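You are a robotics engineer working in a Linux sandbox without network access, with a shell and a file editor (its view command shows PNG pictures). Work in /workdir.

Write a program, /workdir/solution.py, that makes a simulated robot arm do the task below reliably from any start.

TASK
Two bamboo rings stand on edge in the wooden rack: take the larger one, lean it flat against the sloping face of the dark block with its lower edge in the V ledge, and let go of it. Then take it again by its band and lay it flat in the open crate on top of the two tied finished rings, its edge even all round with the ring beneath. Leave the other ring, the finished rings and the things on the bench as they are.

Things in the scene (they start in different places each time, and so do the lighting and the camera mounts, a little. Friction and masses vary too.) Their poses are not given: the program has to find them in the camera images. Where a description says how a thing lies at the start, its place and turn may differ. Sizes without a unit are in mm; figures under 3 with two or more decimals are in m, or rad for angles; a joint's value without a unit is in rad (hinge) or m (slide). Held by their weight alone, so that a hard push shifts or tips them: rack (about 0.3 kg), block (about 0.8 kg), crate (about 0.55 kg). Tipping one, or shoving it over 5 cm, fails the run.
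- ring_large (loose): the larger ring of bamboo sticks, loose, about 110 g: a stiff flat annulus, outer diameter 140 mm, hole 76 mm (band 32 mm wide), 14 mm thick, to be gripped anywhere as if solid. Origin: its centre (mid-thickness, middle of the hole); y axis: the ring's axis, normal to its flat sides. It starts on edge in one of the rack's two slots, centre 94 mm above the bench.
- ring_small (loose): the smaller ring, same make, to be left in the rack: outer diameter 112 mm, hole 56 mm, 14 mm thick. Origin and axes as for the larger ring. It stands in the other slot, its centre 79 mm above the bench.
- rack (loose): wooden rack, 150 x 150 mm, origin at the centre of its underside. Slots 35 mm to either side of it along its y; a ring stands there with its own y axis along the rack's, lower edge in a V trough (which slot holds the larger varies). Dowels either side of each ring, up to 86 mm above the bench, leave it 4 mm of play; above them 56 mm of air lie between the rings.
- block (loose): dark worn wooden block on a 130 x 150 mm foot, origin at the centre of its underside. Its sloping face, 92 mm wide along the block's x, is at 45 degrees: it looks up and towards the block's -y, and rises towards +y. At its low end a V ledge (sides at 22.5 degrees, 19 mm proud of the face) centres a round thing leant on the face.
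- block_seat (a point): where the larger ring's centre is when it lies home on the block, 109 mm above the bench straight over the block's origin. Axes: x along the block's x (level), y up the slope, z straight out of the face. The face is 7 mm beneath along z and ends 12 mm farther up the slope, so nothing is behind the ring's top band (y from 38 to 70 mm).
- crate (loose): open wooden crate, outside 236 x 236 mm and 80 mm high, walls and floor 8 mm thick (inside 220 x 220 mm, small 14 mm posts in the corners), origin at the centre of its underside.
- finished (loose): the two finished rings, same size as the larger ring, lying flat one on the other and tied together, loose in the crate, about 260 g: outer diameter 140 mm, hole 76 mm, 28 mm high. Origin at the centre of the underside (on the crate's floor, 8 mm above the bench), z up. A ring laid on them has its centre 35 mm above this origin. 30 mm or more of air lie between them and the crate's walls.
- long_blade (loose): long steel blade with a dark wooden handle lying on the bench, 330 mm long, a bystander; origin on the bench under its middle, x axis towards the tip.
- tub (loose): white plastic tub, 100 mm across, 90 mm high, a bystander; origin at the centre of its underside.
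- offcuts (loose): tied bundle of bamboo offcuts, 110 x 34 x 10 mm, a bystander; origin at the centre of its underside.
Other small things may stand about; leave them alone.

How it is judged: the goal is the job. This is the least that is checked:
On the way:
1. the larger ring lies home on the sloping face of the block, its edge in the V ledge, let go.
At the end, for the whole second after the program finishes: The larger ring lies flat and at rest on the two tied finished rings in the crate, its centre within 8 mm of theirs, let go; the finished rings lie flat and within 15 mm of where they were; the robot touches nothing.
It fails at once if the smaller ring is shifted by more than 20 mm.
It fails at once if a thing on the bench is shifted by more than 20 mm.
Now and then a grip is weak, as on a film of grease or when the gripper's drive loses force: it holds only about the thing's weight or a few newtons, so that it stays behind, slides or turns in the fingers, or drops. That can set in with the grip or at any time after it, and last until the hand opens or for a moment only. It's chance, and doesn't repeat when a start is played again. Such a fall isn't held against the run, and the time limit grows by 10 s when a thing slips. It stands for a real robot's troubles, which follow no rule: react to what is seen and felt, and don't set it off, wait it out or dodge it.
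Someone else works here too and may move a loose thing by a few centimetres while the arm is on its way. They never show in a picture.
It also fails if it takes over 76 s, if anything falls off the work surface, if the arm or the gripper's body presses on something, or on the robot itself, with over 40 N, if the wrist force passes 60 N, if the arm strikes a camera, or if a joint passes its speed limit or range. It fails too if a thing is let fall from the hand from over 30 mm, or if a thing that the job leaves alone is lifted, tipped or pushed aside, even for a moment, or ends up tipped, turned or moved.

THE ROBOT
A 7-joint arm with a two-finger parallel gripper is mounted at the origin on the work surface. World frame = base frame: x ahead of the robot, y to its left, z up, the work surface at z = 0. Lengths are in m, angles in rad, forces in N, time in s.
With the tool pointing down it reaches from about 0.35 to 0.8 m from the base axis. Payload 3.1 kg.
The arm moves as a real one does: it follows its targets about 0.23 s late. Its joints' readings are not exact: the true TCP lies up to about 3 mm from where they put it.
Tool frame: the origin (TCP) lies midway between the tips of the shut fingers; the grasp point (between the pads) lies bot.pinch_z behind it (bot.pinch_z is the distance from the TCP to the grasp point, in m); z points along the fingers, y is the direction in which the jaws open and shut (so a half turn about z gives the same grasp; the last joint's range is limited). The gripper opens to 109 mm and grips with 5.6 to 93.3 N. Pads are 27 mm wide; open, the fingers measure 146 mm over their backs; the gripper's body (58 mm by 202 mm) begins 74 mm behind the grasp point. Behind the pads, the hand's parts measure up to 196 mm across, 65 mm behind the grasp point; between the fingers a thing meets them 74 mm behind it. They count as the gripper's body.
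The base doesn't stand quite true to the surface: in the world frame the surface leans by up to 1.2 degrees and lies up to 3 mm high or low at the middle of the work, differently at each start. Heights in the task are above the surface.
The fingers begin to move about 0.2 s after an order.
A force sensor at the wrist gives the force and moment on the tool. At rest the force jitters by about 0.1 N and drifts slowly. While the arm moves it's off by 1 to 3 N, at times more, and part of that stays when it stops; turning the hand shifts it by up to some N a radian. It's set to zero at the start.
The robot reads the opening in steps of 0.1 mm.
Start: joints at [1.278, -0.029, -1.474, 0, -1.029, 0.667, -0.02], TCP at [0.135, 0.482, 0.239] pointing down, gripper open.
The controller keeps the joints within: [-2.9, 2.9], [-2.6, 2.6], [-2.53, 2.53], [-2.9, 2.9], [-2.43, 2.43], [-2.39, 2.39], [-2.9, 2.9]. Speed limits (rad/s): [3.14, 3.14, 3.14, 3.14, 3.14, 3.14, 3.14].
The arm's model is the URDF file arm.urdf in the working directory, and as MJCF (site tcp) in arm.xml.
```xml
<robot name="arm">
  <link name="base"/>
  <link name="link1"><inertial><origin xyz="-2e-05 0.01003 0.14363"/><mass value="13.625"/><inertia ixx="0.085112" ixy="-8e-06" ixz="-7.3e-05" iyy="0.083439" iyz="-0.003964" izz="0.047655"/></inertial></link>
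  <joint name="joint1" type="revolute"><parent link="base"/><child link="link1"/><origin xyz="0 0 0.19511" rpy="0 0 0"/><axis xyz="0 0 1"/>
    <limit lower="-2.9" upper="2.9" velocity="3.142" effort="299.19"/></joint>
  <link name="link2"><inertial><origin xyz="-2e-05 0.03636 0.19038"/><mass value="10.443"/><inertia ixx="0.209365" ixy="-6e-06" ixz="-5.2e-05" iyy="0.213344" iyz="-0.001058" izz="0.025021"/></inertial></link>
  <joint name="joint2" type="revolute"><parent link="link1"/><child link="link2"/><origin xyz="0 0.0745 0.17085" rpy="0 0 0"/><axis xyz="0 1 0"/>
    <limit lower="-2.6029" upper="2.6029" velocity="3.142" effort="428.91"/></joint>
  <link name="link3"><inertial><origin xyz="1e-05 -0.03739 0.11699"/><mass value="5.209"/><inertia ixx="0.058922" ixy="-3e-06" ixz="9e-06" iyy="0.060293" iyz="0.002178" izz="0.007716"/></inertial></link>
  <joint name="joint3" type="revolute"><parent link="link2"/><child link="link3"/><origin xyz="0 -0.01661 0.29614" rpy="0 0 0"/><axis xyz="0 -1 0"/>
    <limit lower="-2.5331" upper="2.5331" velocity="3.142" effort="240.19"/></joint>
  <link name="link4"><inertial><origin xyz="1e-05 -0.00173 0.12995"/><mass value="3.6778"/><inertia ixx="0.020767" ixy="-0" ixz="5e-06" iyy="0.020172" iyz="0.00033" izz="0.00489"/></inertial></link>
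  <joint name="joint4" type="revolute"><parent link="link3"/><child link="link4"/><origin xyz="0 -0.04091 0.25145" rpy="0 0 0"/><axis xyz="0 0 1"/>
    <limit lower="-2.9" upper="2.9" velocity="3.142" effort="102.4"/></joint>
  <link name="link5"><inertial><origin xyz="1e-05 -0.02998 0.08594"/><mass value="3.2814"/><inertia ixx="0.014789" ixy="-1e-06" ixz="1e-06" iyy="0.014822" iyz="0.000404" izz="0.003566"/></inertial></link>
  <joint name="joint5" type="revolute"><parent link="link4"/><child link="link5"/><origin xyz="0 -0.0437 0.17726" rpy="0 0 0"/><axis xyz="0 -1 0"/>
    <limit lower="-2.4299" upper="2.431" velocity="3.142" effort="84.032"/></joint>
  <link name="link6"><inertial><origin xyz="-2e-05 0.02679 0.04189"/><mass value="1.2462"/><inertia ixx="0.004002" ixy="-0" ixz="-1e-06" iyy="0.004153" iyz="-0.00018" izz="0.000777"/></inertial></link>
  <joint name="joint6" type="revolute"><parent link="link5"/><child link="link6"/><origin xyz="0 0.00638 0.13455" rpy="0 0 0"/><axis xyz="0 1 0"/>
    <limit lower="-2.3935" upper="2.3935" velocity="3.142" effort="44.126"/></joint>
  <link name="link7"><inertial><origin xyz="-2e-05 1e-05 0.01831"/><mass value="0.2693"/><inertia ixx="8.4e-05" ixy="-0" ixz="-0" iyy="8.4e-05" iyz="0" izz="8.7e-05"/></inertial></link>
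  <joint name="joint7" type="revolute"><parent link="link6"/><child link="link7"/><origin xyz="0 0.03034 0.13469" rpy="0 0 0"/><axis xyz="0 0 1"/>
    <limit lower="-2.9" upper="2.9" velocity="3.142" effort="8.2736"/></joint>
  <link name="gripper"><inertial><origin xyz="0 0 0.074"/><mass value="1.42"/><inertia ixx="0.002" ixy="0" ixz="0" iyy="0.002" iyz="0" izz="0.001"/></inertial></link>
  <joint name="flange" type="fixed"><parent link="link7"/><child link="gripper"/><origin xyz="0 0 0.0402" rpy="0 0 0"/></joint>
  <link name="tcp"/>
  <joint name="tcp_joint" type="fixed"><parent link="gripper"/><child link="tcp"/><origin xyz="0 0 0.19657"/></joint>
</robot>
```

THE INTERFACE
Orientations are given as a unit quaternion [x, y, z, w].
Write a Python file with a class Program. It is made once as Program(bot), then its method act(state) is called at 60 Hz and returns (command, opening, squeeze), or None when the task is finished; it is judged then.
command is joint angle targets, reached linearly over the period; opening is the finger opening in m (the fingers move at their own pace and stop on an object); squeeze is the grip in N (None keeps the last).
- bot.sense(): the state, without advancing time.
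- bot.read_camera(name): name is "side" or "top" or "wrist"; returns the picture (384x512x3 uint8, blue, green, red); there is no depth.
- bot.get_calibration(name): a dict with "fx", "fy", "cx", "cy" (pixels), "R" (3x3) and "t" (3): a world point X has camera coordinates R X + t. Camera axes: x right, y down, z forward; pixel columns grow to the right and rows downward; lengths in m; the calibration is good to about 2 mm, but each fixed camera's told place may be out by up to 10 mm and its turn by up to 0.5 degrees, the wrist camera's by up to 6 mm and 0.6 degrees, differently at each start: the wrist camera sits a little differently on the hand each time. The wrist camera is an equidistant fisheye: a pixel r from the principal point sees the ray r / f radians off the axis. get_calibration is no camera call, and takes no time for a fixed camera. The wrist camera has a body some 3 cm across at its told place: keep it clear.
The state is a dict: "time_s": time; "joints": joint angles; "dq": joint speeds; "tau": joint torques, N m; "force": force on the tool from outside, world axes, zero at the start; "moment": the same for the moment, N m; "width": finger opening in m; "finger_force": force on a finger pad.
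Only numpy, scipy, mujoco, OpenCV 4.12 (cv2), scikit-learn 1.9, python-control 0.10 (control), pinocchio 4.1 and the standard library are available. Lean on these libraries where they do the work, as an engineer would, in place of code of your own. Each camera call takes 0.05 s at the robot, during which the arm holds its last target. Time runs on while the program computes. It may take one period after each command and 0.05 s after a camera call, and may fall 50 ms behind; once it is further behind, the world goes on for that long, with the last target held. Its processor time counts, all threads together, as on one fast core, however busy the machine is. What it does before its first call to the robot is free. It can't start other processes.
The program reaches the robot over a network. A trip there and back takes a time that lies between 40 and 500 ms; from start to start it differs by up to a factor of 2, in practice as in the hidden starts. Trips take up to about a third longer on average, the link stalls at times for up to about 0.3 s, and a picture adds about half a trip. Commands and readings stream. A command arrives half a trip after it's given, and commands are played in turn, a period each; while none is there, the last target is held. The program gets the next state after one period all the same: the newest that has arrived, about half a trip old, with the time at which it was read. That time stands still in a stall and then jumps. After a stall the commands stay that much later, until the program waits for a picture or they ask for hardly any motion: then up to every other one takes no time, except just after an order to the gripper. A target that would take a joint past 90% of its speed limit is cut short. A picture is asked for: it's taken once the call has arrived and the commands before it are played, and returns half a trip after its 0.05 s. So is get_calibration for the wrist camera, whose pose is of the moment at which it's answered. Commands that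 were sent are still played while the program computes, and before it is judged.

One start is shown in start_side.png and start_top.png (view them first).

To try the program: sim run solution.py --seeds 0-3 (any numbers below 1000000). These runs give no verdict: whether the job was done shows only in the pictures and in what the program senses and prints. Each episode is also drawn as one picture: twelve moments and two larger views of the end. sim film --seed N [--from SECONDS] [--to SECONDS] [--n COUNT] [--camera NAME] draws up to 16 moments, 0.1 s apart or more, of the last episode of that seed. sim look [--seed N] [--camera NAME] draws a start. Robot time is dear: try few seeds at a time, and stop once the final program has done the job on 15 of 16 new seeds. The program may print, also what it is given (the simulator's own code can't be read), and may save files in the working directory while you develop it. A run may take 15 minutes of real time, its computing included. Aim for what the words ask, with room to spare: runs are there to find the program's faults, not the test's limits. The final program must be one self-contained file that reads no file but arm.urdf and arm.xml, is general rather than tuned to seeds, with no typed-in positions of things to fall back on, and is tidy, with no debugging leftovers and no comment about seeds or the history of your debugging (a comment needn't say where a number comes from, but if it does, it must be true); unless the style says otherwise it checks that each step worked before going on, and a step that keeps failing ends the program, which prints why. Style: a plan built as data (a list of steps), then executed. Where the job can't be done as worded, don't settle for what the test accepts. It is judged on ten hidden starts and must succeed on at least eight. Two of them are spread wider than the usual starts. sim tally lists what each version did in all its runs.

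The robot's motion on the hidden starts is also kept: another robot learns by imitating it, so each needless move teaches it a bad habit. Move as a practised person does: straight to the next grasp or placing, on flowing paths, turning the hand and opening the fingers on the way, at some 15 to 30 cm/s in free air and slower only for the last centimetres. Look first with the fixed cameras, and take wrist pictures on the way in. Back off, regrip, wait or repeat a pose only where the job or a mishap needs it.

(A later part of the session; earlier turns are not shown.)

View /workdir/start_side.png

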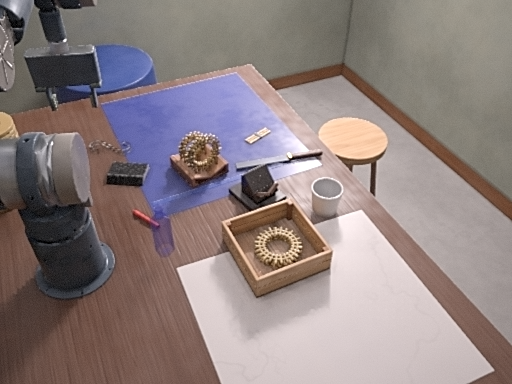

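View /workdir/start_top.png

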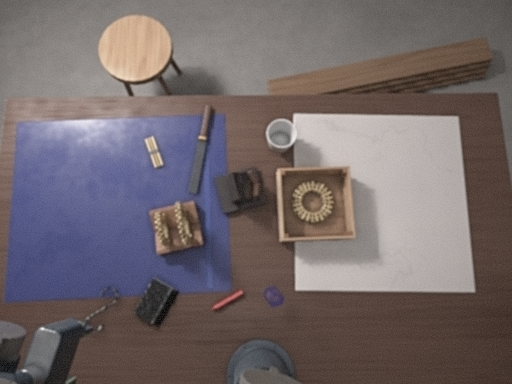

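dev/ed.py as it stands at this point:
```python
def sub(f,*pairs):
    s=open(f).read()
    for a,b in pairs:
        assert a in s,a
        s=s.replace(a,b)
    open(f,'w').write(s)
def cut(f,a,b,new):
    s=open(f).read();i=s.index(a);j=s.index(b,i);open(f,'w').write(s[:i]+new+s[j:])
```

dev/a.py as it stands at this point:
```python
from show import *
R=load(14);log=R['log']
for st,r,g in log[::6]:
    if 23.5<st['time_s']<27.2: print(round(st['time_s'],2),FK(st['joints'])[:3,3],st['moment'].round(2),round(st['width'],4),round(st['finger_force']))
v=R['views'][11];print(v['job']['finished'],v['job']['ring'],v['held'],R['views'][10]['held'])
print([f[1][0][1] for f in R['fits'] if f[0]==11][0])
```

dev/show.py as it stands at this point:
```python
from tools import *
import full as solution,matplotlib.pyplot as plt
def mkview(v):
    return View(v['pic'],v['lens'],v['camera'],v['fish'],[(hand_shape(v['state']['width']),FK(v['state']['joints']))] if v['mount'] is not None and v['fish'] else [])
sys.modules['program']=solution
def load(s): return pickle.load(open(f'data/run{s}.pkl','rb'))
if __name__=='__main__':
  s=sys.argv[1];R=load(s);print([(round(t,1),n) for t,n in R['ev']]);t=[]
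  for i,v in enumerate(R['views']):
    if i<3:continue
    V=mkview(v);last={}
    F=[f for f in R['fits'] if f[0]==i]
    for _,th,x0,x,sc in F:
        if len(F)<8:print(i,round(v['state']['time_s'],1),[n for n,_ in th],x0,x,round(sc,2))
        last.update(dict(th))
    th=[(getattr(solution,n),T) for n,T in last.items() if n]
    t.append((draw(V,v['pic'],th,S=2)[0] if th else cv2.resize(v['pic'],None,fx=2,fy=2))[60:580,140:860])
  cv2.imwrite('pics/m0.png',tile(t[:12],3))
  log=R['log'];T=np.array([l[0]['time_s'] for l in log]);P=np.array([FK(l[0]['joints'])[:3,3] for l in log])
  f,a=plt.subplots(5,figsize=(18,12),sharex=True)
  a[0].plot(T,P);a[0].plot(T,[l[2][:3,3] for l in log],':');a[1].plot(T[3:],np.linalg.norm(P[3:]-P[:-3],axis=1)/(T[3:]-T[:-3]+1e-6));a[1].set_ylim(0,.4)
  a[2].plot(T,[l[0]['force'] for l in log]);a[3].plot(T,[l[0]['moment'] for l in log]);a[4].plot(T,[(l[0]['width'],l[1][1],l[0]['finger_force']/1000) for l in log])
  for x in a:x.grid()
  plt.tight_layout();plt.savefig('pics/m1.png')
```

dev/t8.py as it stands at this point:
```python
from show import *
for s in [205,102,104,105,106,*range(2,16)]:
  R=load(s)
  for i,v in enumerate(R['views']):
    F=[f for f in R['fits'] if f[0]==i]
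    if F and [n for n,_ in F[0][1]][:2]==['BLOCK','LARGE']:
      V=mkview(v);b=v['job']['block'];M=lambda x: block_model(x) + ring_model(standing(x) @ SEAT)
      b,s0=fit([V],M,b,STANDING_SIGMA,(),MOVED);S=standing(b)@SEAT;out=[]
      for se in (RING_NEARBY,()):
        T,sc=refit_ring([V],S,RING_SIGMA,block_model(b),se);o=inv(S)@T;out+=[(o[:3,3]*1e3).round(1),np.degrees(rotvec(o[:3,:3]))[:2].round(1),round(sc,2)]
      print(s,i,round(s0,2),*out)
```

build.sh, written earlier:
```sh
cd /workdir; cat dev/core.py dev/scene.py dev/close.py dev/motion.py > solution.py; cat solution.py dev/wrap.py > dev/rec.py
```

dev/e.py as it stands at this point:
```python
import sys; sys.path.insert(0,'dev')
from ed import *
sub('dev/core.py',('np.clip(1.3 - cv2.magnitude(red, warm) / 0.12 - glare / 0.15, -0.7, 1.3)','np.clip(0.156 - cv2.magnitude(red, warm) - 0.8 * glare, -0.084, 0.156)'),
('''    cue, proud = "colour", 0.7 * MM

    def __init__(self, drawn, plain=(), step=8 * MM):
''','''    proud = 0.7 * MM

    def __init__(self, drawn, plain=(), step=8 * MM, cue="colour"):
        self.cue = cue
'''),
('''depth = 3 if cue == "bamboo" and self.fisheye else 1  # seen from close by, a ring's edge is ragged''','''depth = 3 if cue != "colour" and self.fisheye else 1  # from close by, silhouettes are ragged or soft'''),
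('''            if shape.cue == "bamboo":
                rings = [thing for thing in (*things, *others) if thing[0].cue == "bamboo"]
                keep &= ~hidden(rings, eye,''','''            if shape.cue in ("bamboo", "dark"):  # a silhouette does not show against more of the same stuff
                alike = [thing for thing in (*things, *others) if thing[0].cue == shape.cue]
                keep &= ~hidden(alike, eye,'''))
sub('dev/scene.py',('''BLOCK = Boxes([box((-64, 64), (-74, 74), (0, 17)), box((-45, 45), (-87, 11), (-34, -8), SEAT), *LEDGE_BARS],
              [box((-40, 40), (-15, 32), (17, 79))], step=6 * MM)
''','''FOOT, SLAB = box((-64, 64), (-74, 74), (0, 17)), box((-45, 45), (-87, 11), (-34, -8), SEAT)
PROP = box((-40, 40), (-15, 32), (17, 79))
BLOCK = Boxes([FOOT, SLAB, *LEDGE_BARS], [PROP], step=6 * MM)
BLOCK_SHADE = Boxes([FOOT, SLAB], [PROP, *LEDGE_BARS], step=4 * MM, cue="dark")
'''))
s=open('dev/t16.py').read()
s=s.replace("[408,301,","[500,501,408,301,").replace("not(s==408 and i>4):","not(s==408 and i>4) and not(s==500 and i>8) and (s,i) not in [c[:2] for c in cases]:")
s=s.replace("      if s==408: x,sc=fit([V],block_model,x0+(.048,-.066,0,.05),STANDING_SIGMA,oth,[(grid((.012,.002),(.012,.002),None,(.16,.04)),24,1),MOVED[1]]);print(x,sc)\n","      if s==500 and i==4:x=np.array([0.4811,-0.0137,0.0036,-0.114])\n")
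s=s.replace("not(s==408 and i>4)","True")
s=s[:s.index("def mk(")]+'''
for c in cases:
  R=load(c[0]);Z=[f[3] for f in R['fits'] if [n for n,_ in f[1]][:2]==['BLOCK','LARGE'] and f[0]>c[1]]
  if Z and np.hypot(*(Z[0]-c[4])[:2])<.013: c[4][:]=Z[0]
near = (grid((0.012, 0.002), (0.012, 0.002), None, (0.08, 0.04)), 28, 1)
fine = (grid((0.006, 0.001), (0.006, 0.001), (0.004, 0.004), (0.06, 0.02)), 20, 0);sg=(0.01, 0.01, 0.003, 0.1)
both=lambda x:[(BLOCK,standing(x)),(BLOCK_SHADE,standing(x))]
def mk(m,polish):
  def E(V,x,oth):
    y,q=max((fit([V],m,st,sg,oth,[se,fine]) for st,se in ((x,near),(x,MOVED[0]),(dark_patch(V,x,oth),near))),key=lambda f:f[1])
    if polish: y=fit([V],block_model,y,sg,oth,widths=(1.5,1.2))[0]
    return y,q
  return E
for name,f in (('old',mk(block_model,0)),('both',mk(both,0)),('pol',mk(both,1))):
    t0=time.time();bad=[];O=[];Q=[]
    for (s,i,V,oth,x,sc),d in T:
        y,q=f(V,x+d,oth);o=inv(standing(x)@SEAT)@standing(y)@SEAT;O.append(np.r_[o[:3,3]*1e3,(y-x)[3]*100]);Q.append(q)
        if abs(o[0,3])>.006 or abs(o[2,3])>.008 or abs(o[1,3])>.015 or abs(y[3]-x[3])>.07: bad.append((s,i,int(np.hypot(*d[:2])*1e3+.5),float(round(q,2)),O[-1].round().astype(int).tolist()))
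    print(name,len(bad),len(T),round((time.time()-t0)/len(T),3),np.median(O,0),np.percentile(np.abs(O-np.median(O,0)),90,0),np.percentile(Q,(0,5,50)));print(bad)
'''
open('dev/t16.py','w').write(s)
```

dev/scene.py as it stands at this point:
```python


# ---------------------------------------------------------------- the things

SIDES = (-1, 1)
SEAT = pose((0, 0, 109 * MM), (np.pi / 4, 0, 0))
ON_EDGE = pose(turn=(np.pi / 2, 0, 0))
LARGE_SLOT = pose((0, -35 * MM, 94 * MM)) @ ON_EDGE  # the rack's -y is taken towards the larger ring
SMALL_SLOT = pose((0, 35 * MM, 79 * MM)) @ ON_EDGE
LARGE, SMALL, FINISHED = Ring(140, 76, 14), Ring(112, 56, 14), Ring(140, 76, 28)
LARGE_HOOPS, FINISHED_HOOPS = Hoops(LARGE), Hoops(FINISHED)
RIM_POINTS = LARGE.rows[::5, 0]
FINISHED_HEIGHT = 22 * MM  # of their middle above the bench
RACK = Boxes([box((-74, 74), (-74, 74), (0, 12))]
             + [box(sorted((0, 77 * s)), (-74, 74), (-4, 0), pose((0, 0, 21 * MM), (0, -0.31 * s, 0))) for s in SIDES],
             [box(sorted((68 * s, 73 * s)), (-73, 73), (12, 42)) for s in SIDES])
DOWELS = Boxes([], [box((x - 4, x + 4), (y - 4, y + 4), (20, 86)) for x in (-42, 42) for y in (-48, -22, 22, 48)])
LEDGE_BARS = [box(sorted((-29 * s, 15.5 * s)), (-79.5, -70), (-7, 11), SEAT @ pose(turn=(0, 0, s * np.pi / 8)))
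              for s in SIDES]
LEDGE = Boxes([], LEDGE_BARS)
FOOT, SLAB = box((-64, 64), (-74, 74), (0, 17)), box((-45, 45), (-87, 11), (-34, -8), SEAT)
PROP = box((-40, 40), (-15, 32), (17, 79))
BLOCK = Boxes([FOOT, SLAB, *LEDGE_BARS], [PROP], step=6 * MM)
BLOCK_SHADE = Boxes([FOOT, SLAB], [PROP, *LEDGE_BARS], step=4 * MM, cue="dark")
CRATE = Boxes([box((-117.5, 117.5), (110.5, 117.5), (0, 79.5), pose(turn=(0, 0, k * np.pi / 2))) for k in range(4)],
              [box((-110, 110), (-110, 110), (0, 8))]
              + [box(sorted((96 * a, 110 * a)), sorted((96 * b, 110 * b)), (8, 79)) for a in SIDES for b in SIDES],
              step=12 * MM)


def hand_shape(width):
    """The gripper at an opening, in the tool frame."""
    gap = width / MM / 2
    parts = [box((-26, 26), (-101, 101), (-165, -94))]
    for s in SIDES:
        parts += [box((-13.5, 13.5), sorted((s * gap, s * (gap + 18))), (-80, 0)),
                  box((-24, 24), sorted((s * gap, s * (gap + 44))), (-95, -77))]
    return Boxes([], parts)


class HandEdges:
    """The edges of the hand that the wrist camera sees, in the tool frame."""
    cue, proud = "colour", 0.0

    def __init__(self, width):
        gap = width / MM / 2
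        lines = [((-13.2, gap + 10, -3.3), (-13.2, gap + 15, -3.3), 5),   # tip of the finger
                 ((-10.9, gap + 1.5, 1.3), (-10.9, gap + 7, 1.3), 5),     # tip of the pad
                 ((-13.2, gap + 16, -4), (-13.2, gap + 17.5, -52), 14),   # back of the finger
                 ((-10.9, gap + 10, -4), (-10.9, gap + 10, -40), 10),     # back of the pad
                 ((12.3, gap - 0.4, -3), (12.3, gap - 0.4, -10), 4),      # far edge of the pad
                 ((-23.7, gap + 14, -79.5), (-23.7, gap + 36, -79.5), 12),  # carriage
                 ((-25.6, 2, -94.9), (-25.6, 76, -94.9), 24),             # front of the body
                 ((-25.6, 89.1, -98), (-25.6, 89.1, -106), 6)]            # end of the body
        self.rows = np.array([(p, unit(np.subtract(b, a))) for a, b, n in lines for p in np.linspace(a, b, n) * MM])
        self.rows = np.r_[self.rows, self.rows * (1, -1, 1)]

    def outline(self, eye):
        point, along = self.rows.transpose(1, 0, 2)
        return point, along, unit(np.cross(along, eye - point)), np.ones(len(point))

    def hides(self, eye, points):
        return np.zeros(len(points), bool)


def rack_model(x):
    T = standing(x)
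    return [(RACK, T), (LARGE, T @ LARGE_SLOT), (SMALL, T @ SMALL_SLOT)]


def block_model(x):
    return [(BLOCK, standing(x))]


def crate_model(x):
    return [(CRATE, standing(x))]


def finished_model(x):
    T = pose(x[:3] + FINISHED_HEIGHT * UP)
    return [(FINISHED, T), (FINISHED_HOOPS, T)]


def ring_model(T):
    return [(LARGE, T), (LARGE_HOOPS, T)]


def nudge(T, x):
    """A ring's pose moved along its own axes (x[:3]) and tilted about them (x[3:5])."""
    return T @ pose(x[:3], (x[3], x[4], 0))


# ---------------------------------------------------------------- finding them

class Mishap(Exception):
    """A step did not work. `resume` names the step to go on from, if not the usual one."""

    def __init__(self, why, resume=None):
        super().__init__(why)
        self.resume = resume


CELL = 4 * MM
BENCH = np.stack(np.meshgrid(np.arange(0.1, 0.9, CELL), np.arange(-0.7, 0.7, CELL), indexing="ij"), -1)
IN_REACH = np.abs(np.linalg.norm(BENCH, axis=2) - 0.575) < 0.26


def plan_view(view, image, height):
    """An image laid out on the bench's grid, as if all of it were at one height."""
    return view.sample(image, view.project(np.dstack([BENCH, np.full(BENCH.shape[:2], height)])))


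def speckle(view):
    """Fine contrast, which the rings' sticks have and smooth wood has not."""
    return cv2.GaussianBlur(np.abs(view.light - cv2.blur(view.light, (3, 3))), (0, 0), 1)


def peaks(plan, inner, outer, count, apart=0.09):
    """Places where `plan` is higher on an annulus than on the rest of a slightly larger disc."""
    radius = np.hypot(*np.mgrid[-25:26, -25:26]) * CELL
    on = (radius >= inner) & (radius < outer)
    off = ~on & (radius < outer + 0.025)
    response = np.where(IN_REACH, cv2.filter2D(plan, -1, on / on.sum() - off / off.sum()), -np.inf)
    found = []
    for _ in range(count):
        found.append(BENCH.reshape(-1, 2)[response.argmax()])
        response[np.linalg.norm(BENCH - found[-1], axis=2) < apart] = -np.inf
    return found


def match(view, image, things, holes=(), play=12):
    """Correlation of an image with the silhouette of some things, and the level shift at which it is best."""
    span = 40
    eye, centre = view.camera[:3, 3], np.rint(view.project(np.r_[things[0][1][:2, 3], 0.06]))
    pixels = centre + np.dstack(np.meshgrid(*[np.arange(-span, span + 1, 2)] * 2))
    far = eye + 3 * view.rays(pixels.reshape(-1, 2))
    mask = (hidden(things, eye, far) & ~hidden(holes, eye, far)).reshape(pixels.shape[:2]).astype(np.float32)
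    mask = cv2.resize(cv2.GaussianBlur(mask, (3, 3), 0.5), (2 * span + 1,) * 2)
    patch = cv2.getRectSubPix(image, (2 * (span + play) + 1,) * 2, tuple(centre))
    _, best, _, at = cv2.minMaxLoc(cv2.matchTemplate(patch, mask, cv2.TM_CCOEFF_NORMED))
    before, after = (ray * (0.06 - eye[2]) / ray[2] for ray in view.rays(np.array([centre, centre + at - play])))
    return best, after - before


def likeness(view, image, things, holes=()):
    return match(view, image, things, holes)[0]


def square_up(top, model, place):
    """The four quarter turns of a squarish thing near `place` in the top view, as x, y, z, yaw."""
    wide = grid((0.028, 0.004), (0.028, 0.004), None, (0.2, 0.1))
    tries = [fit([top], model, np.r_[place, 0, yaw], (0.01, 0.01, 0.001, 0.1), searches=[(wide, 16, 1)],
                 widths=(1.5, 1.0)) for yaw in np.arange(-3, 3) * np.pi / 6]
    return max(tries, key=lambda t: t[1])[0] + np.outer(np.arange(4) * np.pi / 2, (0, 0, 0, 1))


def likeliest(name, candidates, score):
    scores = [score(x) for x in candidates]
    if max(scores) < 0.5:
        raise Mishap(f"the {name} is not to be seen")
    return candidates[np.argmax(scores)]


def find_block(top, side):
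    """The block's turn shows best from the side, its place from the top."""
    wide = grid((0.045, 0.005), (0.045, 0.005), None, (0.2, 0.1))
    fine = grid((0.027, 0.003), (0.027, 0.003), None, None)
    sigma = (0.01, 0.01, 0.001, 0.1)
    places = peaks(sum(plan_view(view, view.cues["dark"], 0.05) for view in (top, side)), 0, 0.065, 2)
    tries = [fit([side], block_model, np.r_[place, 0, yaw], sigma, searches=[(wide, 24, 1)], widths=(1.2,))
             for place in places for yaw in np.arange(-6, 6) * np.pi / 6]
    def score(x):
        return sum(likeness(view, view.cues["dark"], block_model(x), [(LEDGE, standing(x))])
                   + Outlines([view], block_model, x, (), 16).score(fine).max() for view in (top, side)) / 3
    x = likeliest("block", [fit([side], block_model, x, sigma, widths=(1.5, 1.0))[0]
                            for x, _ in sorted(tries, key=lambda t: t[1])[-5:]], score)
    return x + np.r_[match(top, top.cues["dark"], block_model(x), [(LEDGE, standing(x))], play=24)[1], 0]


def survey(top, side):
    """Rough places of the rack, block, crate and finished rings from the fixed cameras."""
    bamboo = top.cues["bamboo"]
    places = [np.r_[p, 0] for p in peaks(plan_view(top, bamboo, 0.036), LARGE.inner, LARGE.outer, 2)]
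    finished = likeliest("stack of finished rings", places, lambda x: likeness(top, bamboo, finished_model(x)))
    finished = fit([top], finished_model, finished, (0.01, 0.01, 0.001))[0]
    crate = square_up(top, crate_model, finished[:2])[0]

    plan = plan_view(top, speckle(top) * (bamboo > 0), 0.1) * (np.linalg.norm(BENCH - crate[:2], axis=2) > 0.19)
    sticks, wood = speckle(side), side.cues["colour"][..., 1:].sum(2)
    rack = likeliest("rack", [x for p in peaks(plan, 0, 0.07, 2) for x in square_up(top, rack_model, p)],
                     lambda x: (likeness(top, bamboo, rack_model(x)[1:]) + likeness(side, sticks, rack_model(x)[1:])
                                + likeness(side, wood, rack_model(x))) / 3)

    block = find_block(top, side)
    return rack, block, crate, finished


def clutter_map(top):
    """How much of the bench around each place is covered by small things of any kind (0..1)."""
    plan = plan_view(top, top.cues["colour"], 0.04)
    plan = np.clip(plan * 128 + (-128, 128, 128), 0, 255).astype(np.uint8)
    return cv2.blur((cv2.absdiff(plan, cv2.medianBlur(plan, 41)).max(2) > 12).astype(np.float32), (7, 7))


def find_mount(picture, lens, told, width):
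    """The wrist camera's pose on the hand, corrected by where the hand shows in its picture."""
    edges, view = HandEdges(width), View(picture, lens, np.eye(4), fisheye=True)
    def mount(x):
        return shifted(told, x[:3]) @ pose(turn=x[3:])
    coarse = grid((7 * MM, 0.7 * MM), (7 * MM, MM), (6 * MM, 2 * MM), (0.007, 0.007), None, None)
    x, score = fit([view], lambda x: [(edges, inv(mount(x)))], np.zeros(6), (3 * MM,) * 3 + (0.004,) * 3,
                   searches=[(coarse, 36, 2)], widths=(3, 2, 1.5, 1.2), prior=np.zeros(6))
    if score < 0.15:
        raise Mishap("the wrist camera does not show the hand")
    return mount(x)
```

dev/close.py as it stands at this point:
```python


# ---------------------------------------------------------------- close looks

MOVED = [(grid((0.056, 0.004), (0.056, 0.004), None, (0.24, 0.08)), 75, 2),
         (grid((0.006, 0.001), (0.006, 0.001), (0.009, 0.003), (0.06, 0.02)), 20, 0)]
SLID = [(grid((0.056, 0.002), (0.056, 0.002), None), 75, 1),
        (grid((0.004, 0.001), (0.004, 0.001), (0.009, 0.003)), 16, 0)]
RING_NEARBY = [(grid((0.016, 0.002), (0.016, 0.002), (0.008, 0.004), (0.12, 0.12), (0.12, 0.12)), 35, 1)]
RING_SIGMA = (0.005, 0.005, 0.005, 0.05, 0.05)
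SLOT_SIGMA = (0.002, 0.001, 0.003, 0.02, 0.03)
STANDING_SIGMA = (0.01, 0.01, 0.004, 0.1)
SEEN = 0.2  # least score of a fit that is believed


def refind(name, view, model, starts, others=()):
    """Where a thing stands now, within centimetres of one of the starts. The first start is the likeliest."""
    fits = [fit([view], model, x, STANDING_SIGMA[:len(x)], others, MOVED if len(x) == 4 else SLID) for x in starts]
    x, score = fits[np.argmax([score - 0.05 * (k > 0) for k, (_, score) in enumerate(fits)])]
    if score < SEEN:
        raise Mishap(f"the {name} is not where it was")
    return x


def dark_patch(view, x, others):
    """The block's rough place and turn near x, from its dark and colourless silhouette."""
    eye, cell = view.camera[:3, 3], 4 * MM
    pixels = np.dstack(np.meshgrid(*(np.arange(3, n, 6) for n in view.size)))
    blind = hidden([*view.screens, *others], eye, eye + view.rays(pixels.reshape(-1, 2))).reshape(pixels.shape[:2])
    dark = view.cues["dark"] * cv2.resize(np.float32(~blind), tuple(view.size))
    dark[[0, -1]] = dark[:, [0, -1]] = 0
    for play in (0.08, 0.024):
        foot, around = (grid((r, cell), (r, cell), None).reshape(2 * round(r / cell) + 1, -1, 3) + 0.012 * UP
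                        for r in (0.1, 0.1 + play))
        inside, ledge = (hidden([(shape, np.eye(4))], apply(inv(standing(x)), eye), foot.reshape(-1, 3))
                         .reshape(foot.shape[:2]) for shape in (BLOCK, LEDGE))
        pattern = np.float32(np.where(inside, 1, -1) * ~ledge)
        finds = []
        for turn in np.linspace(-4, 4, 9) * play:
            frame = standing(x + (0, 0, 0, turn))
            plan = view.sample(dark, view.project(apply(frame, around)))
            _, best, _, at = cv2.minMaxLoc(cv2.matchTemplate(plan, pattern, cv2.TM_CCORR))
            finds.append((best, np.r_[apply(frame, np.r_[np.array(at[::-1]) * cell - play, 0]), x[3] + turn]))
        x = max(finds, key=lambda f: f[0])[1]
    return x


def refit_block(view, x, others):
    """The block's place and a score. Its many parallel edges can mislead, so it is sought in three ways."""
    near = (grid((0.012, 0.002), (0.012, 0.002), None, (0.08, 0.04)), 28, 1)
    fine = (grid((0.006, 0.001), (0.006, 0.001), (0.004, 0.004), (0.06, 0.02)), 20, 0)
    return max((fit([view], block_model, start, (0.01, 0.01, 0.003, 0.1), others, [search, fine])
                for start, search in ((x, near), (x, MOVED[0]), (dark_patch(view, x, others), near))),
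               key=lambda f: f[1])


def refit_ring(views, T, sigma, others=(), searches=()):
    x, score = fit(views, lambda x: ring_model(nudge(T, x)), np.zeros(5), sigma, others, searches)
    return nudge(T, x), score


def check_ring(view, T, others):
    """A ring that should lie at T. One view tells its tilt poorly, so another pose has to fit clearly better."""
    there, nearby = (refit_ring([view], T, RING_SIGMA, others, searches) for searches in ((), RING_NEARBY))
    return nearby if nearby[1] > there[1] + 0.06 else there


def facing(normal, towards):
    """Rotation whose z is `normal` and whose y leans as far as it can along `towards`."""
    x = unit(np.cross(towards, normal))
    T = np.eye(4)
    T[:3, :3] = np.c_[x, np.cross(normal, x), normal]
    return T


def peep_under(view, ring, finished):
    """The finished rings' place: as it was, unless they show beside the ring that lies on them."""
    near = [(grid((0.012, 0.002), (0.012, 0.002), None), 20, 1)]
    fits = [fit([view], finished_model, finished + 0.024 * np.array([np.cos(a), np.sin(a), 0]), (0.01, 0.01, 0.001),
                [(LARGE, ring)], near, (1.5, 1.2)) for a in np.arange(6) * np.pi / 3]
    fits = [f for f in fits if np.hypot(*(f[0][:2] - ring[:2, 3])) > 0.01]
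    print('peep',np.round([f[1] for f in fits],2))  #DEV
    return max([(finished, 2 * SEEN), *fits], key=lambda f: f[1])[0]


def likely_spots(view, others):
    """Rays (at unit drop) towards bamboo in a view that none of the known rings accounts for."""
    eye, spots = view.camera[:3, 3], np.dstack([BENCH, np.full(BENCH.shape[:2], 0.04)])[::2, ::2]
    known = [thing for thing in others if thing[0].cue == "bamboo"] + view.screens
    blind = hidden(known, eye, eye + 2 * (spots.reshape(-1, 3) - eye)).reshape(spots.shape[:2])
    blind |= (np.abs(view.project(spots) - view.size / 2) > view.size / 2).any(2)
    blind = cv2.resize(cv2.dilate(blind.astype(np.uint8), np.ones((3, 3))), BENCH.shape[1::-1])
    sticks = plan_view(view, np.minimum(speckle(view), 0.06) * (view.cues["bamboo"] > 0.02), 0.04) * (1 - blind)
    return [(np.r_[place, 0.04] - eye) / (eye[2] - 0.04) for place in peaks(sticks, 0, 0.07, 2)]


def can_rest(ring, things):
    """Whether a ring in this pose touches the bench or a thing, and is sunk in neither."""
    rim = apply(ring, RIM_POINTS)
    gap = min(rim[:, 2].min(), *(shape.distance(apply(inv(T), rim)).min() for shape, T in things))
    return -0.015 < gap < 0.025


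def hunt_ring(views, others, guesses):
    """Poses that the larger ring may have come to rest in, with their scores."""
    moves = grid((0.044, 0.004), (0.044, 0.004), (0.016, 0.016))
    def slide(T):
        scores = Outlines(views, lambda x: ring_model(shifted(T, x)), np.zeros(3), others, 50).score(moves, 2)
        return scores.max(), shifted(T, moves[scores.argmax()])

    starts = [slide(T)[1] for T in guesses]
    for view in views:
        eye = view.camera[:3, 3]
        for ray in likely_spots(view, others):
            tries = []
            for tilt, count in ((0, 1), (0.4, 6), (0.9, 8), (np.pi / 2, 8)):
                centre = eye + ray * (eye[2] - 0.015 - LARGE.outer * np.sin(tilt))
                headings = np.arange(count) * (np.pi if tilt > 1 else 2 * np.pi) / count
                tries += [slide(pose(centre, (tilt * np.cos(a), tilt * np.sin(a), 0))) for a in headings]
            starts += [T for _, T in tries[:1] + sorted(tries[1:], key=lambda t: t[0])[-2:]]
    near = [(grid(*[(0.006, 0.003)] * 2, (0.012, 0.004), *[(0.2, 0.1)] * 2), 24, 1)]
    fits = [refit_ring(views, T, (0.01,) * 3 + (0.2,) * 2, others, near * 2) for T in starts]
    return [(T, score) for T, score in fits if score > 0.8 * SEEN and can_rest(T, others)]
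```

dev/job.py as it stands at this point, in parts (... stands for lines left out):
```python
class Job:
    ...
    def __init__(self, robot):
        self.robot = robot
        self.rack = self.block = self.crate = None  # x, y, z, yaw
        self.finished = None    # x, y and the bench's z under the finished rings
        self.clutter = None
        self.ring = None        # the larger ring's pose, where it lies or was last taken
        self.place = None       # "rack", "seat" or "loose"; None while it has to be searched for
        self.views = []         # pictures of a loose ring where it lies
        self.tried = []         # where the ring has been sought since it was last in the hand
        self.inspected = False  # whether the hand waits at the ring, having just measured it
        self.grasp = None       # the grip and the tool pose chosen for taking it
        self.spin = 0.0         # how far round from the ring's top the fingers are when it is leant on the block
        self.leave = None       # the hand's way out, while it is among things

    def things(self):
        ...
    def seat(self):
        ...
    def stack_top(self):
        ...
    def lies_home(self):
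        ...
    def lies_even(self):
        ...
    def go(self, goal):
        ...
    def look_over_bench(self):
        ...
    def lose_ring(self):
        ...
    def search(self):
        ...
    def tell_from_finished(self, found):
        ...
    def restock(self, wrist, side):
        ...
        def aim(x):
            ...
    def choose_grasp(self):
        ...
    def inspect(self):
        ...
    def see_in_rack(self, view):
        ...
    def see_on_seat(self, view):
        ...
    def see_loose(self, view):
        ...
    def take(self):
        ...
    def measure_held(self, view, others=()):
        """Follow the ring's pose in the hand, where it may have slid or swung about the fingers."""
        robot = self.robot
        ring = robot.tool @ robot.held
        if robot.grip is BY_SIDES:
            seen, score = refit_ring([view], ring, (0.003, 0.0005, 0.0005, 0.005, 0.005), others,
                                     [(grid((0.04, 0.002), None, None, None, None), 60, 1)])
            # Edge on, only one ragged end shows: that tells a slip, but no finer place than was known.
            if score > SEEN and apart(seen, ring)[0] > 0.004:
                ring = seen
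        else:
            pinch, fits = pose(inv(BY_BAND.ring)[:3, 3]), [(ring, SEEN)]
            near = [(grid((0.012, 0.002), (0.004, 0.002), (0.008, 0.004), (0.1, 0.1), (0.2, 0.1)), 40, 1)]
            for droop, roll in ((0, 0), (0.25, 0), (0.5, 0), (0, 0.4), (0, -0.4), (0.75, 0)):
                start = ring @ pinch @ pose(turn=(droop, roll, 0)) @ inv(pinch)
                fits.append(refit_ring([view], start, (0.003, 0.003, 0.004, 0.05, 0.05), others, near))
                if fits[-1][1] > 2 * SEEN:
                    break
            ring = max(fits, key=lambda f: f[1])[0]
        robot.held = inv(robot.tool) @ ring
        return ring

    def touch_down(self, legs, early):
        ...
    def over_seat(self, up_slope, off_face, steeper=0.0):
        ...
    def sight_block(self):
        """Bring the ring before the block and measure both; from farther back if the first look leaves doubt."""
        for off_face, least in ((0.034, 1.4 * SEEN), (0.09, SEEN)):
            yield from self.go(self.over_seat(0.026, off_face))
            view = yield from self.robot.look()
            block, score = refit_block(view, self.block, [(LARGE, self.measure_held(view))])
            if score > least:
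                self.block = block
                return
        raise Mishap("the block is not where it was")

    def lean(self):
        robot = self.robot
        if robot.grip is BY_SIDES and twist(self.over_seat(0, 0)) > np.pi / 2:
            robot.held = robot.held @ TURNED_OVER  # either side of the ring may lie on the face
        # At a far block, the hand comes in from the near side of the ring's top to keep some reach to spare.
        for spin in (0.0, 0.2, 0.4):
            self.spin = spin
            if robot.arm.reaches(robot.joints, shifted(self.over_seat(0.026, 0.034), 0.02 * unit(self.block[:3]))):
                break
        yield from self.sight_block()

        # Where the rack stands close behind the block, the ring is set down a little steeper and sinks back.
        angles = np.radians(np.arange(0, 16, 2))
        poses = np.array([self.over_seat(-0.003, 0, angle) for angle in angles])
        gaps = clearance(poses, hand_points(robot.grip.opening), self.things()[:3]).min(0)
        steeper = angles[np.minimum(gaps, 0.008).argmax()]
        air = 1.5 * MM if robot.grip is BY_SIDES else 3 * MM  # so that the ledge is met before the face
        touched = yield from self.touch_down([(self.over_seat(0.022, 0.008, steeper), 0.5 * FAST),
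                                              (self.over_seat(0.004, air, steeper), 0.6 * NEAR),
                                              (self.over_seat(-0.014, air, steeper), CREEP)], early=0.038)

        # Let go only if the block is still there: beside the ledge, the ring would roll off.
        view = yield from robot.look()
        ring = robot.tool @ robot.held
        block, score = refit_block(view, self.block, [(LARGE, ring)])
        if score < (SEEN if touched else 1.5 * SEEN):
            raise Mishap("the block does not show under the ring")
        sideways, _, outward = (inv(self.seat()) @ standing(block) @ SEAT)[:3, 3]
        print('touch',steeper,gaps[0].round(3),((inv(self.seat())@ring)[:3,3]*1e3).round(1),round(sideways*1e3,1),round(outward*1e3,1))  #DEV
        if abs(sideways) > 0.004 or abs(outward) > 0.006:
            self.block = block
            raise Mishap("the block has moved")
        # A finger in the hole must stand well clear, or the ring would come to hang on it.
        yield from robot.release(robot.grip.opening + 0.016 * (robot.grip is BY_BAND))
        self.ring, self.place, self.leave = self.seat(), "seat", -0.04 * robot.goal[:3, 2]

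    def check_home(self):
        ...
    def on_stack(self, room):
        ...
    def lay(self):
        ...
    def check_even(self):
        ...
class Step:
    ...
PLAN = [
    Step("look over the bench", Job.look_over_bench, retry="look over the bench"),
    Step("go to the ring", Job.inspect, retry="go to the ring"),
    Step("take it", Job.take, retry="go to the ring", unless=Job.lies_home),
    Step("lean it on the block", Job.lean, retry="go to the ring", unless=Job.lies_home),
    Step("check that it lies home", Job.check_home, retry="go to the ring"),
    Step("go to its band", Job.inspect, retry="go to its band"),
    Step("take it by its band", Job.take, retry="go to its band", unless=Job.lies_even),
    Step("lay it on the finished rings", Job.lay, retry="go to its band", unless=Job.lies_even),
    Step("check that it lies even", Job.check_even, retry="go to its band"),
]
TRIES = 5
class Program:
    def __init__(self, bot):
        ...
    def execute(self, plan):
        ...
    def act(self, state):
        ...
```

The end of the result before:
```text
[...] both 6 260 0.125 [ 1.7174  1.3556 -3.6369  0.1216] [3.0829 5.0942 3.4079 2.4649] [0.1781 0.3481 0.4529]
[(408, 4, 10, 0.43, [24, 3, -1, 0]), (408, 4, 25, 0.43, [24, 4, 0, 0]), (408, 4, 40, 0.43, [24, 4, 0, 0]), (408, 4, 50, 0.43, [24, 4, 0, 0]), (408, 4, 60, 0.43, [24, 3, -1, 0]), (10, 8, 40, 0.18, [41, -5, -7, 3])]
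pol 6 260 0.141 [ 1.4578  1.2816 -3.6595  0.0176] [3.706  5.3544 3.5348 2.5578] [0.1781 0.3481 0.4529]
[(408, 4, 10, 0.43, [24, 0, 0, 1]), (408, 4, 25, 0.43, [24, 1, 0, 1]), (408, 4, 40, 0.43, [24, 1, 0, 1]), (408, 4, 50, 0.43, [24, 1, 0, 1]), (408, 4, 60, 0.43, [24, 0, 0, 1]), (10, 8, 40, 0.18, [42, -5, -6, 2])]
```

```bash
cd /workdir; cat > dev/e.py <<'E'
import sys; sys.path.insert(0,'dev')
from ed import *
sub('dev/scene.py',("def crate_model(",'''def shaded_block_model(x):
    return [(BLOCK, standing(x)), (BLOCK_SHADE, standing(x))]


def crate_model('''))
sub('dev/close.py',("max((fit([view], block_model, start,","max((fit([view], shaded_block_model, start,"))
sub('dev/job.py',
("if score > SEEN and apart(seen, ring)[0] > 0.004:","if score > SEEN and apart(seen, ring)[0] > 0.011:"),
("        self.leave = None       # the hand's","        self.backed_off = False  # whether the hand has drawn back from a block that seemed to have moved\n        self.leave = None       # the hand's"),
("        yield from self.sight_block()\n","""        before = self.block
        yield from self.sight_block()
        stands_still = self.backed_off and np.hypot(*(self.block - before)[:2]) < 0.006
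"""),
("for off_face, least in ((0.034, 1.4 * SEEN), (0.09, SEEN)):","for off_face, least in ((0.034, 1.5 * SEEN), (0.09, SEEN)):"))
cut('dev/job.py',"\n        # Let go only if the block is still there","        # A finger in the hole","""        print('touch',touched,steeper,((inv(self.seat())@robot.tool@robot.held)[:3,3]*1e3).round(1))  #DEV
        if not stands_still:
            yield from self.confirm_block()
""")
sub('dev/job.py',("    def lean(self):",'''    def confirm_block(self):
        """Make sure that the block is still under the ring: let go beside the ledge, the ring would roll off."""
        robot = self.robot
        view = yield from robot.look()
        block, score = refit_block(view, self.block, [(LARGE, robot.tool @ robot.held)])
        sideways, _, outward = (inv(self.seat()) @ standing(block) @ SEAT)[:3, 3]
        print('confirm',round(score,2),round(sideways*1e3,1),round(outward*1e3,1))  #DEV
        self.backed_off = score < SEEN or abs(sideways) > 0.005 or abs(outward) > 0.006
        if self.backed_off:
            raise Mishap("the block seems to have moved")

    def lean(self):'''),("self.backed_off = False  # whether the hand has drawn back from a block that seemed to have moved","self.doubted = False    # whether the block seemed to have moved when the ring was last set on it"),
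("self.backed_off","self.doubted"))
E
python dev/e.py; sh dev/build.sh; cat > dev/t8.py <<'E'
from show import *
O=[];C=[]
for s in [500,501,408,301,205,102,104,105,106,*range(2,16)]:
  R=load(s);prev=None
  for i,v in enumerate(R['views']):
    F=[f for f in R['fits'] if f[0]==i];V=mkview(v)
    if not F or (i+1<len(R['views']) and not R['views'][i+1]['fish']):continue
    B=[f for f in F if f[1][0][0]=='BLOCK']
    if B and v['held'] is not None:
      held=[(LARGE,FK(v['state']['joints'])@v['held'])]
      if len(B)==len(F) and prev is not None:
        b,q=refit_block(V,prev[0],held);C.append(np.r_[s,i,prev[1]*100,q*100,(inv(standing(prev[0])@SEAT)@standing(b)@SEAT)[:3,3]*1e3])
      else: prev=refit_block(V,v['job']['block'],held)
      if s==408:print(prev)
    if [n for n,_ in F[0][1]][:2]==['BLOCK','LARGE']:
      row=[s]
      if s==408:print(F[0][3])
      for m0,m1 in ((block_model,block_model),(block_model,shaded_block_model),(shaded_block_model,shaded_block_model)):
        b=refind("block", V, lambda x: m0(x) + ring_model(standing(x) @ SEAT), [v['job']['block']]);T,sc=check_ring(V,standing(b)@SEAT,block_model(b))
        b=fit([V],m1,b,(0.01, 0.01, 0.0003, 0.1),[(LARGE,T)])[0];row+=list((inv(standing(b)@SEAT)@T)[:3,3]*1e3)
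      O.append(row)
print(np.round(C,1));O=np.array(O);print(O.round(1));print(O.mean(0).round(1),O.std(0).round(1))
E
python dev/t8.py
```

```text
(array([0.6561, 0.0105, 0.0012, 0.1648]), np.float64(0.4302709077129417))
(array([0.6561, 0.0105, 0.0012, 0.1648]), np.float64(0.4302709077129417))
[ 0.6536  0.0045 -0.0009  0.1697]
[ 0.6537  0.0056 -0.0001  0.1865]
[[500.    6.   39.4  34.3   0.7  -3.    0.9]
 [500.    8.   34.8  34.    0.6  -2.9   1.1]
 [500.   10.   34.8  33.    0.7  -6.9   1. ]
 [500.   12.   35.2  34.    0.8  -3.1   1.1]
 [500.   14.   35.1  34.1   0.8  -7.3   1. ]
 [501.    6.   49.1  48.2   0.9   2.3   1.7]
 [408.    5.   43.   41.9   0.4  -7.2  -1.6]
 [301.    8.   46.2  46.8  -1.9  -8.9  -0.9]
 [205.    5.   48.5  49.    0.9   1.   -0.2]
 [102.    5.   51.5  49.2   0.6 -10.2  -1.2]
 [104.    5.   45.3  42.7  -1.8  -8.2  -2.1]
 [105.    5.   45.7  42.3  -0.3  -4.   -0.4]
 [106.    5.   38.7  41.8   0.8  -1.2   0.9]
 [  2.    5.   51.5  50.2  -0.3  -4.4  -2.7]
 [  4.    5.   42.2  43.5   0.4  -2.5  -0.6]
 [  5.    5.   45.8  47.9   1.   -1.7   1.2]
 [  6.    5.   46.5  44.2   0.3  -1.4   1.4]
 [  7.    5.   56.6  53.2  -0.8  -2.9   1.2]
 [  8.    5.   54.9  54.6   7.    9.1  -1. ]
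 [  8.    7.   54.1  54.1  -1.5  -5.9  -1.8]
 [  9.    5.   45.5  44.5 -20.4  -8.1   2.1]
 [  9.    7.   43.1  44.8  -0.   -4.9  -1.8]
 [ 10.    8.   49.1  47.8   0.8  -2.9  -2. ]
 [ 11.    9.   40.6  40.3  -0.4  -1.2   2. ]
 [ 12.    8.   49.7  50.6   1.   -0.8  -0.3]
 [ 13.    6.   46.7  45.1  -0.6   2.1   1.5]
 [ 14.    6.   41.2  40.4   0.5  -4.1  -2.8]
 [ 15.    5.   44.   44.4   0.8  -2.    0.2]]
[[501.    3.1   2.7  -3.8   3.1   2.2  -3.2   3.1   2.4  -2.9]
 [408.   -0.5   0.5   0.5  -1.1  -1.1   2.1  -1.   -0.6   2.8]
 [408.   -0.8   1.2  -0.8  -1.6  -0.3   0.9  -1.7   0.1   1.3]
 [301.    2.9   0.6  -0.4   1.1  -0.2   0.5   1.1   0.2   0.9]
 [301.    2.4   0.7  -0.7   1.2  -0.2   0.2   1.2   0.1   0.5]
 [205.    0.6   0.3  -1.5  -1.   -0.2  -0.8  -0.9   0.5   0.4]
 [102.    0.1   1.6  -1.8  -2.2   0.   -0.1  -2.1   0.3   0.3]
 [104.    1.6   1.9  -1.1   1.5  -1.8   2.6   1.4  -1.1   3. ]
 [105.    1.6   1.6  -2.5   0.8   0.9  -1.8   0.8   1.2  -1.5]
 [106.    0.1  -0.1   0.5  -1.3  -0.5   0.9  -1.3  -0.2   1.3]
 [  2.   -0.8   0.8  -1.3  -2.    0.4  -0.8  -1.9   0.6  -0.5]
 [  3.   -0.9   0.5  -1.6  -1.    0.1  -1.2  -1.    0.3  -0.9]
 [  4.    2.1   0.7  -1.4   1.3   0.2  -0.8   1.3   0.5  -0.5]
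 [  5.   -0.4   0.3  -0.3  -0.5  -0.4   0.4  -0.5  -0.2   0.7]
 [  5.   -0.2   0.6  -0.7  -0.6  -0.2   0.   -0.6   0.    0.3]
 [  6.   -0.8   1.5  -2.   -0.    1.8  -2.3  -0.    1.9  -2.3]
 [  7.   -0.7   0.6  -0.9  -0.9   1.   -1.3  -0.9   1.   -1.2]
 [  8.    1.4   0.5  -0.9   1.3  -0.3   0.1   1.3   0.1   0.7]
 [  8.    1.3   0.8  -1.1   1.1  -0.2  -0.    1.1   0.3   0.6]
 [  9.    0.4   0.6  -2.1  -0.1   0.4  -1.9   0.    0.8  -1.4]
 [ 10.    1.8   1.2  -1.5   1.1   1.   -1.2   1.2   1.1  -0.9]
 [ 11.    0.1   2.   -2.7  -0.5   2.5  -3.   -0.5   2.4  -3.1]
 [ 12.   -2.1   1.3  -2.2  -2.5   1.2  -2.   -2.5   1.2  -2.2]
 [ 13.    0.2   1.1  -1.8   0.    0.8  -1.4   0.    0.8  -1.4]
 [ 14.    0.6   0.7  -1.3   0.1   0.6  -1.1   0.1   0.6  -0.9]
 [ 15.    1.9   1.   -1.1  -0.1   0.2  -0.3  -0.1   0.2  -0.3]]
[102.8   0.6   1.   -1.3  -0.1   0.3  -0.6  -0.1   0.6  -0.3] [149.    1.3   0.6   0.9   1.3   0.9   1.4   1.3   0.8   1.5]
```

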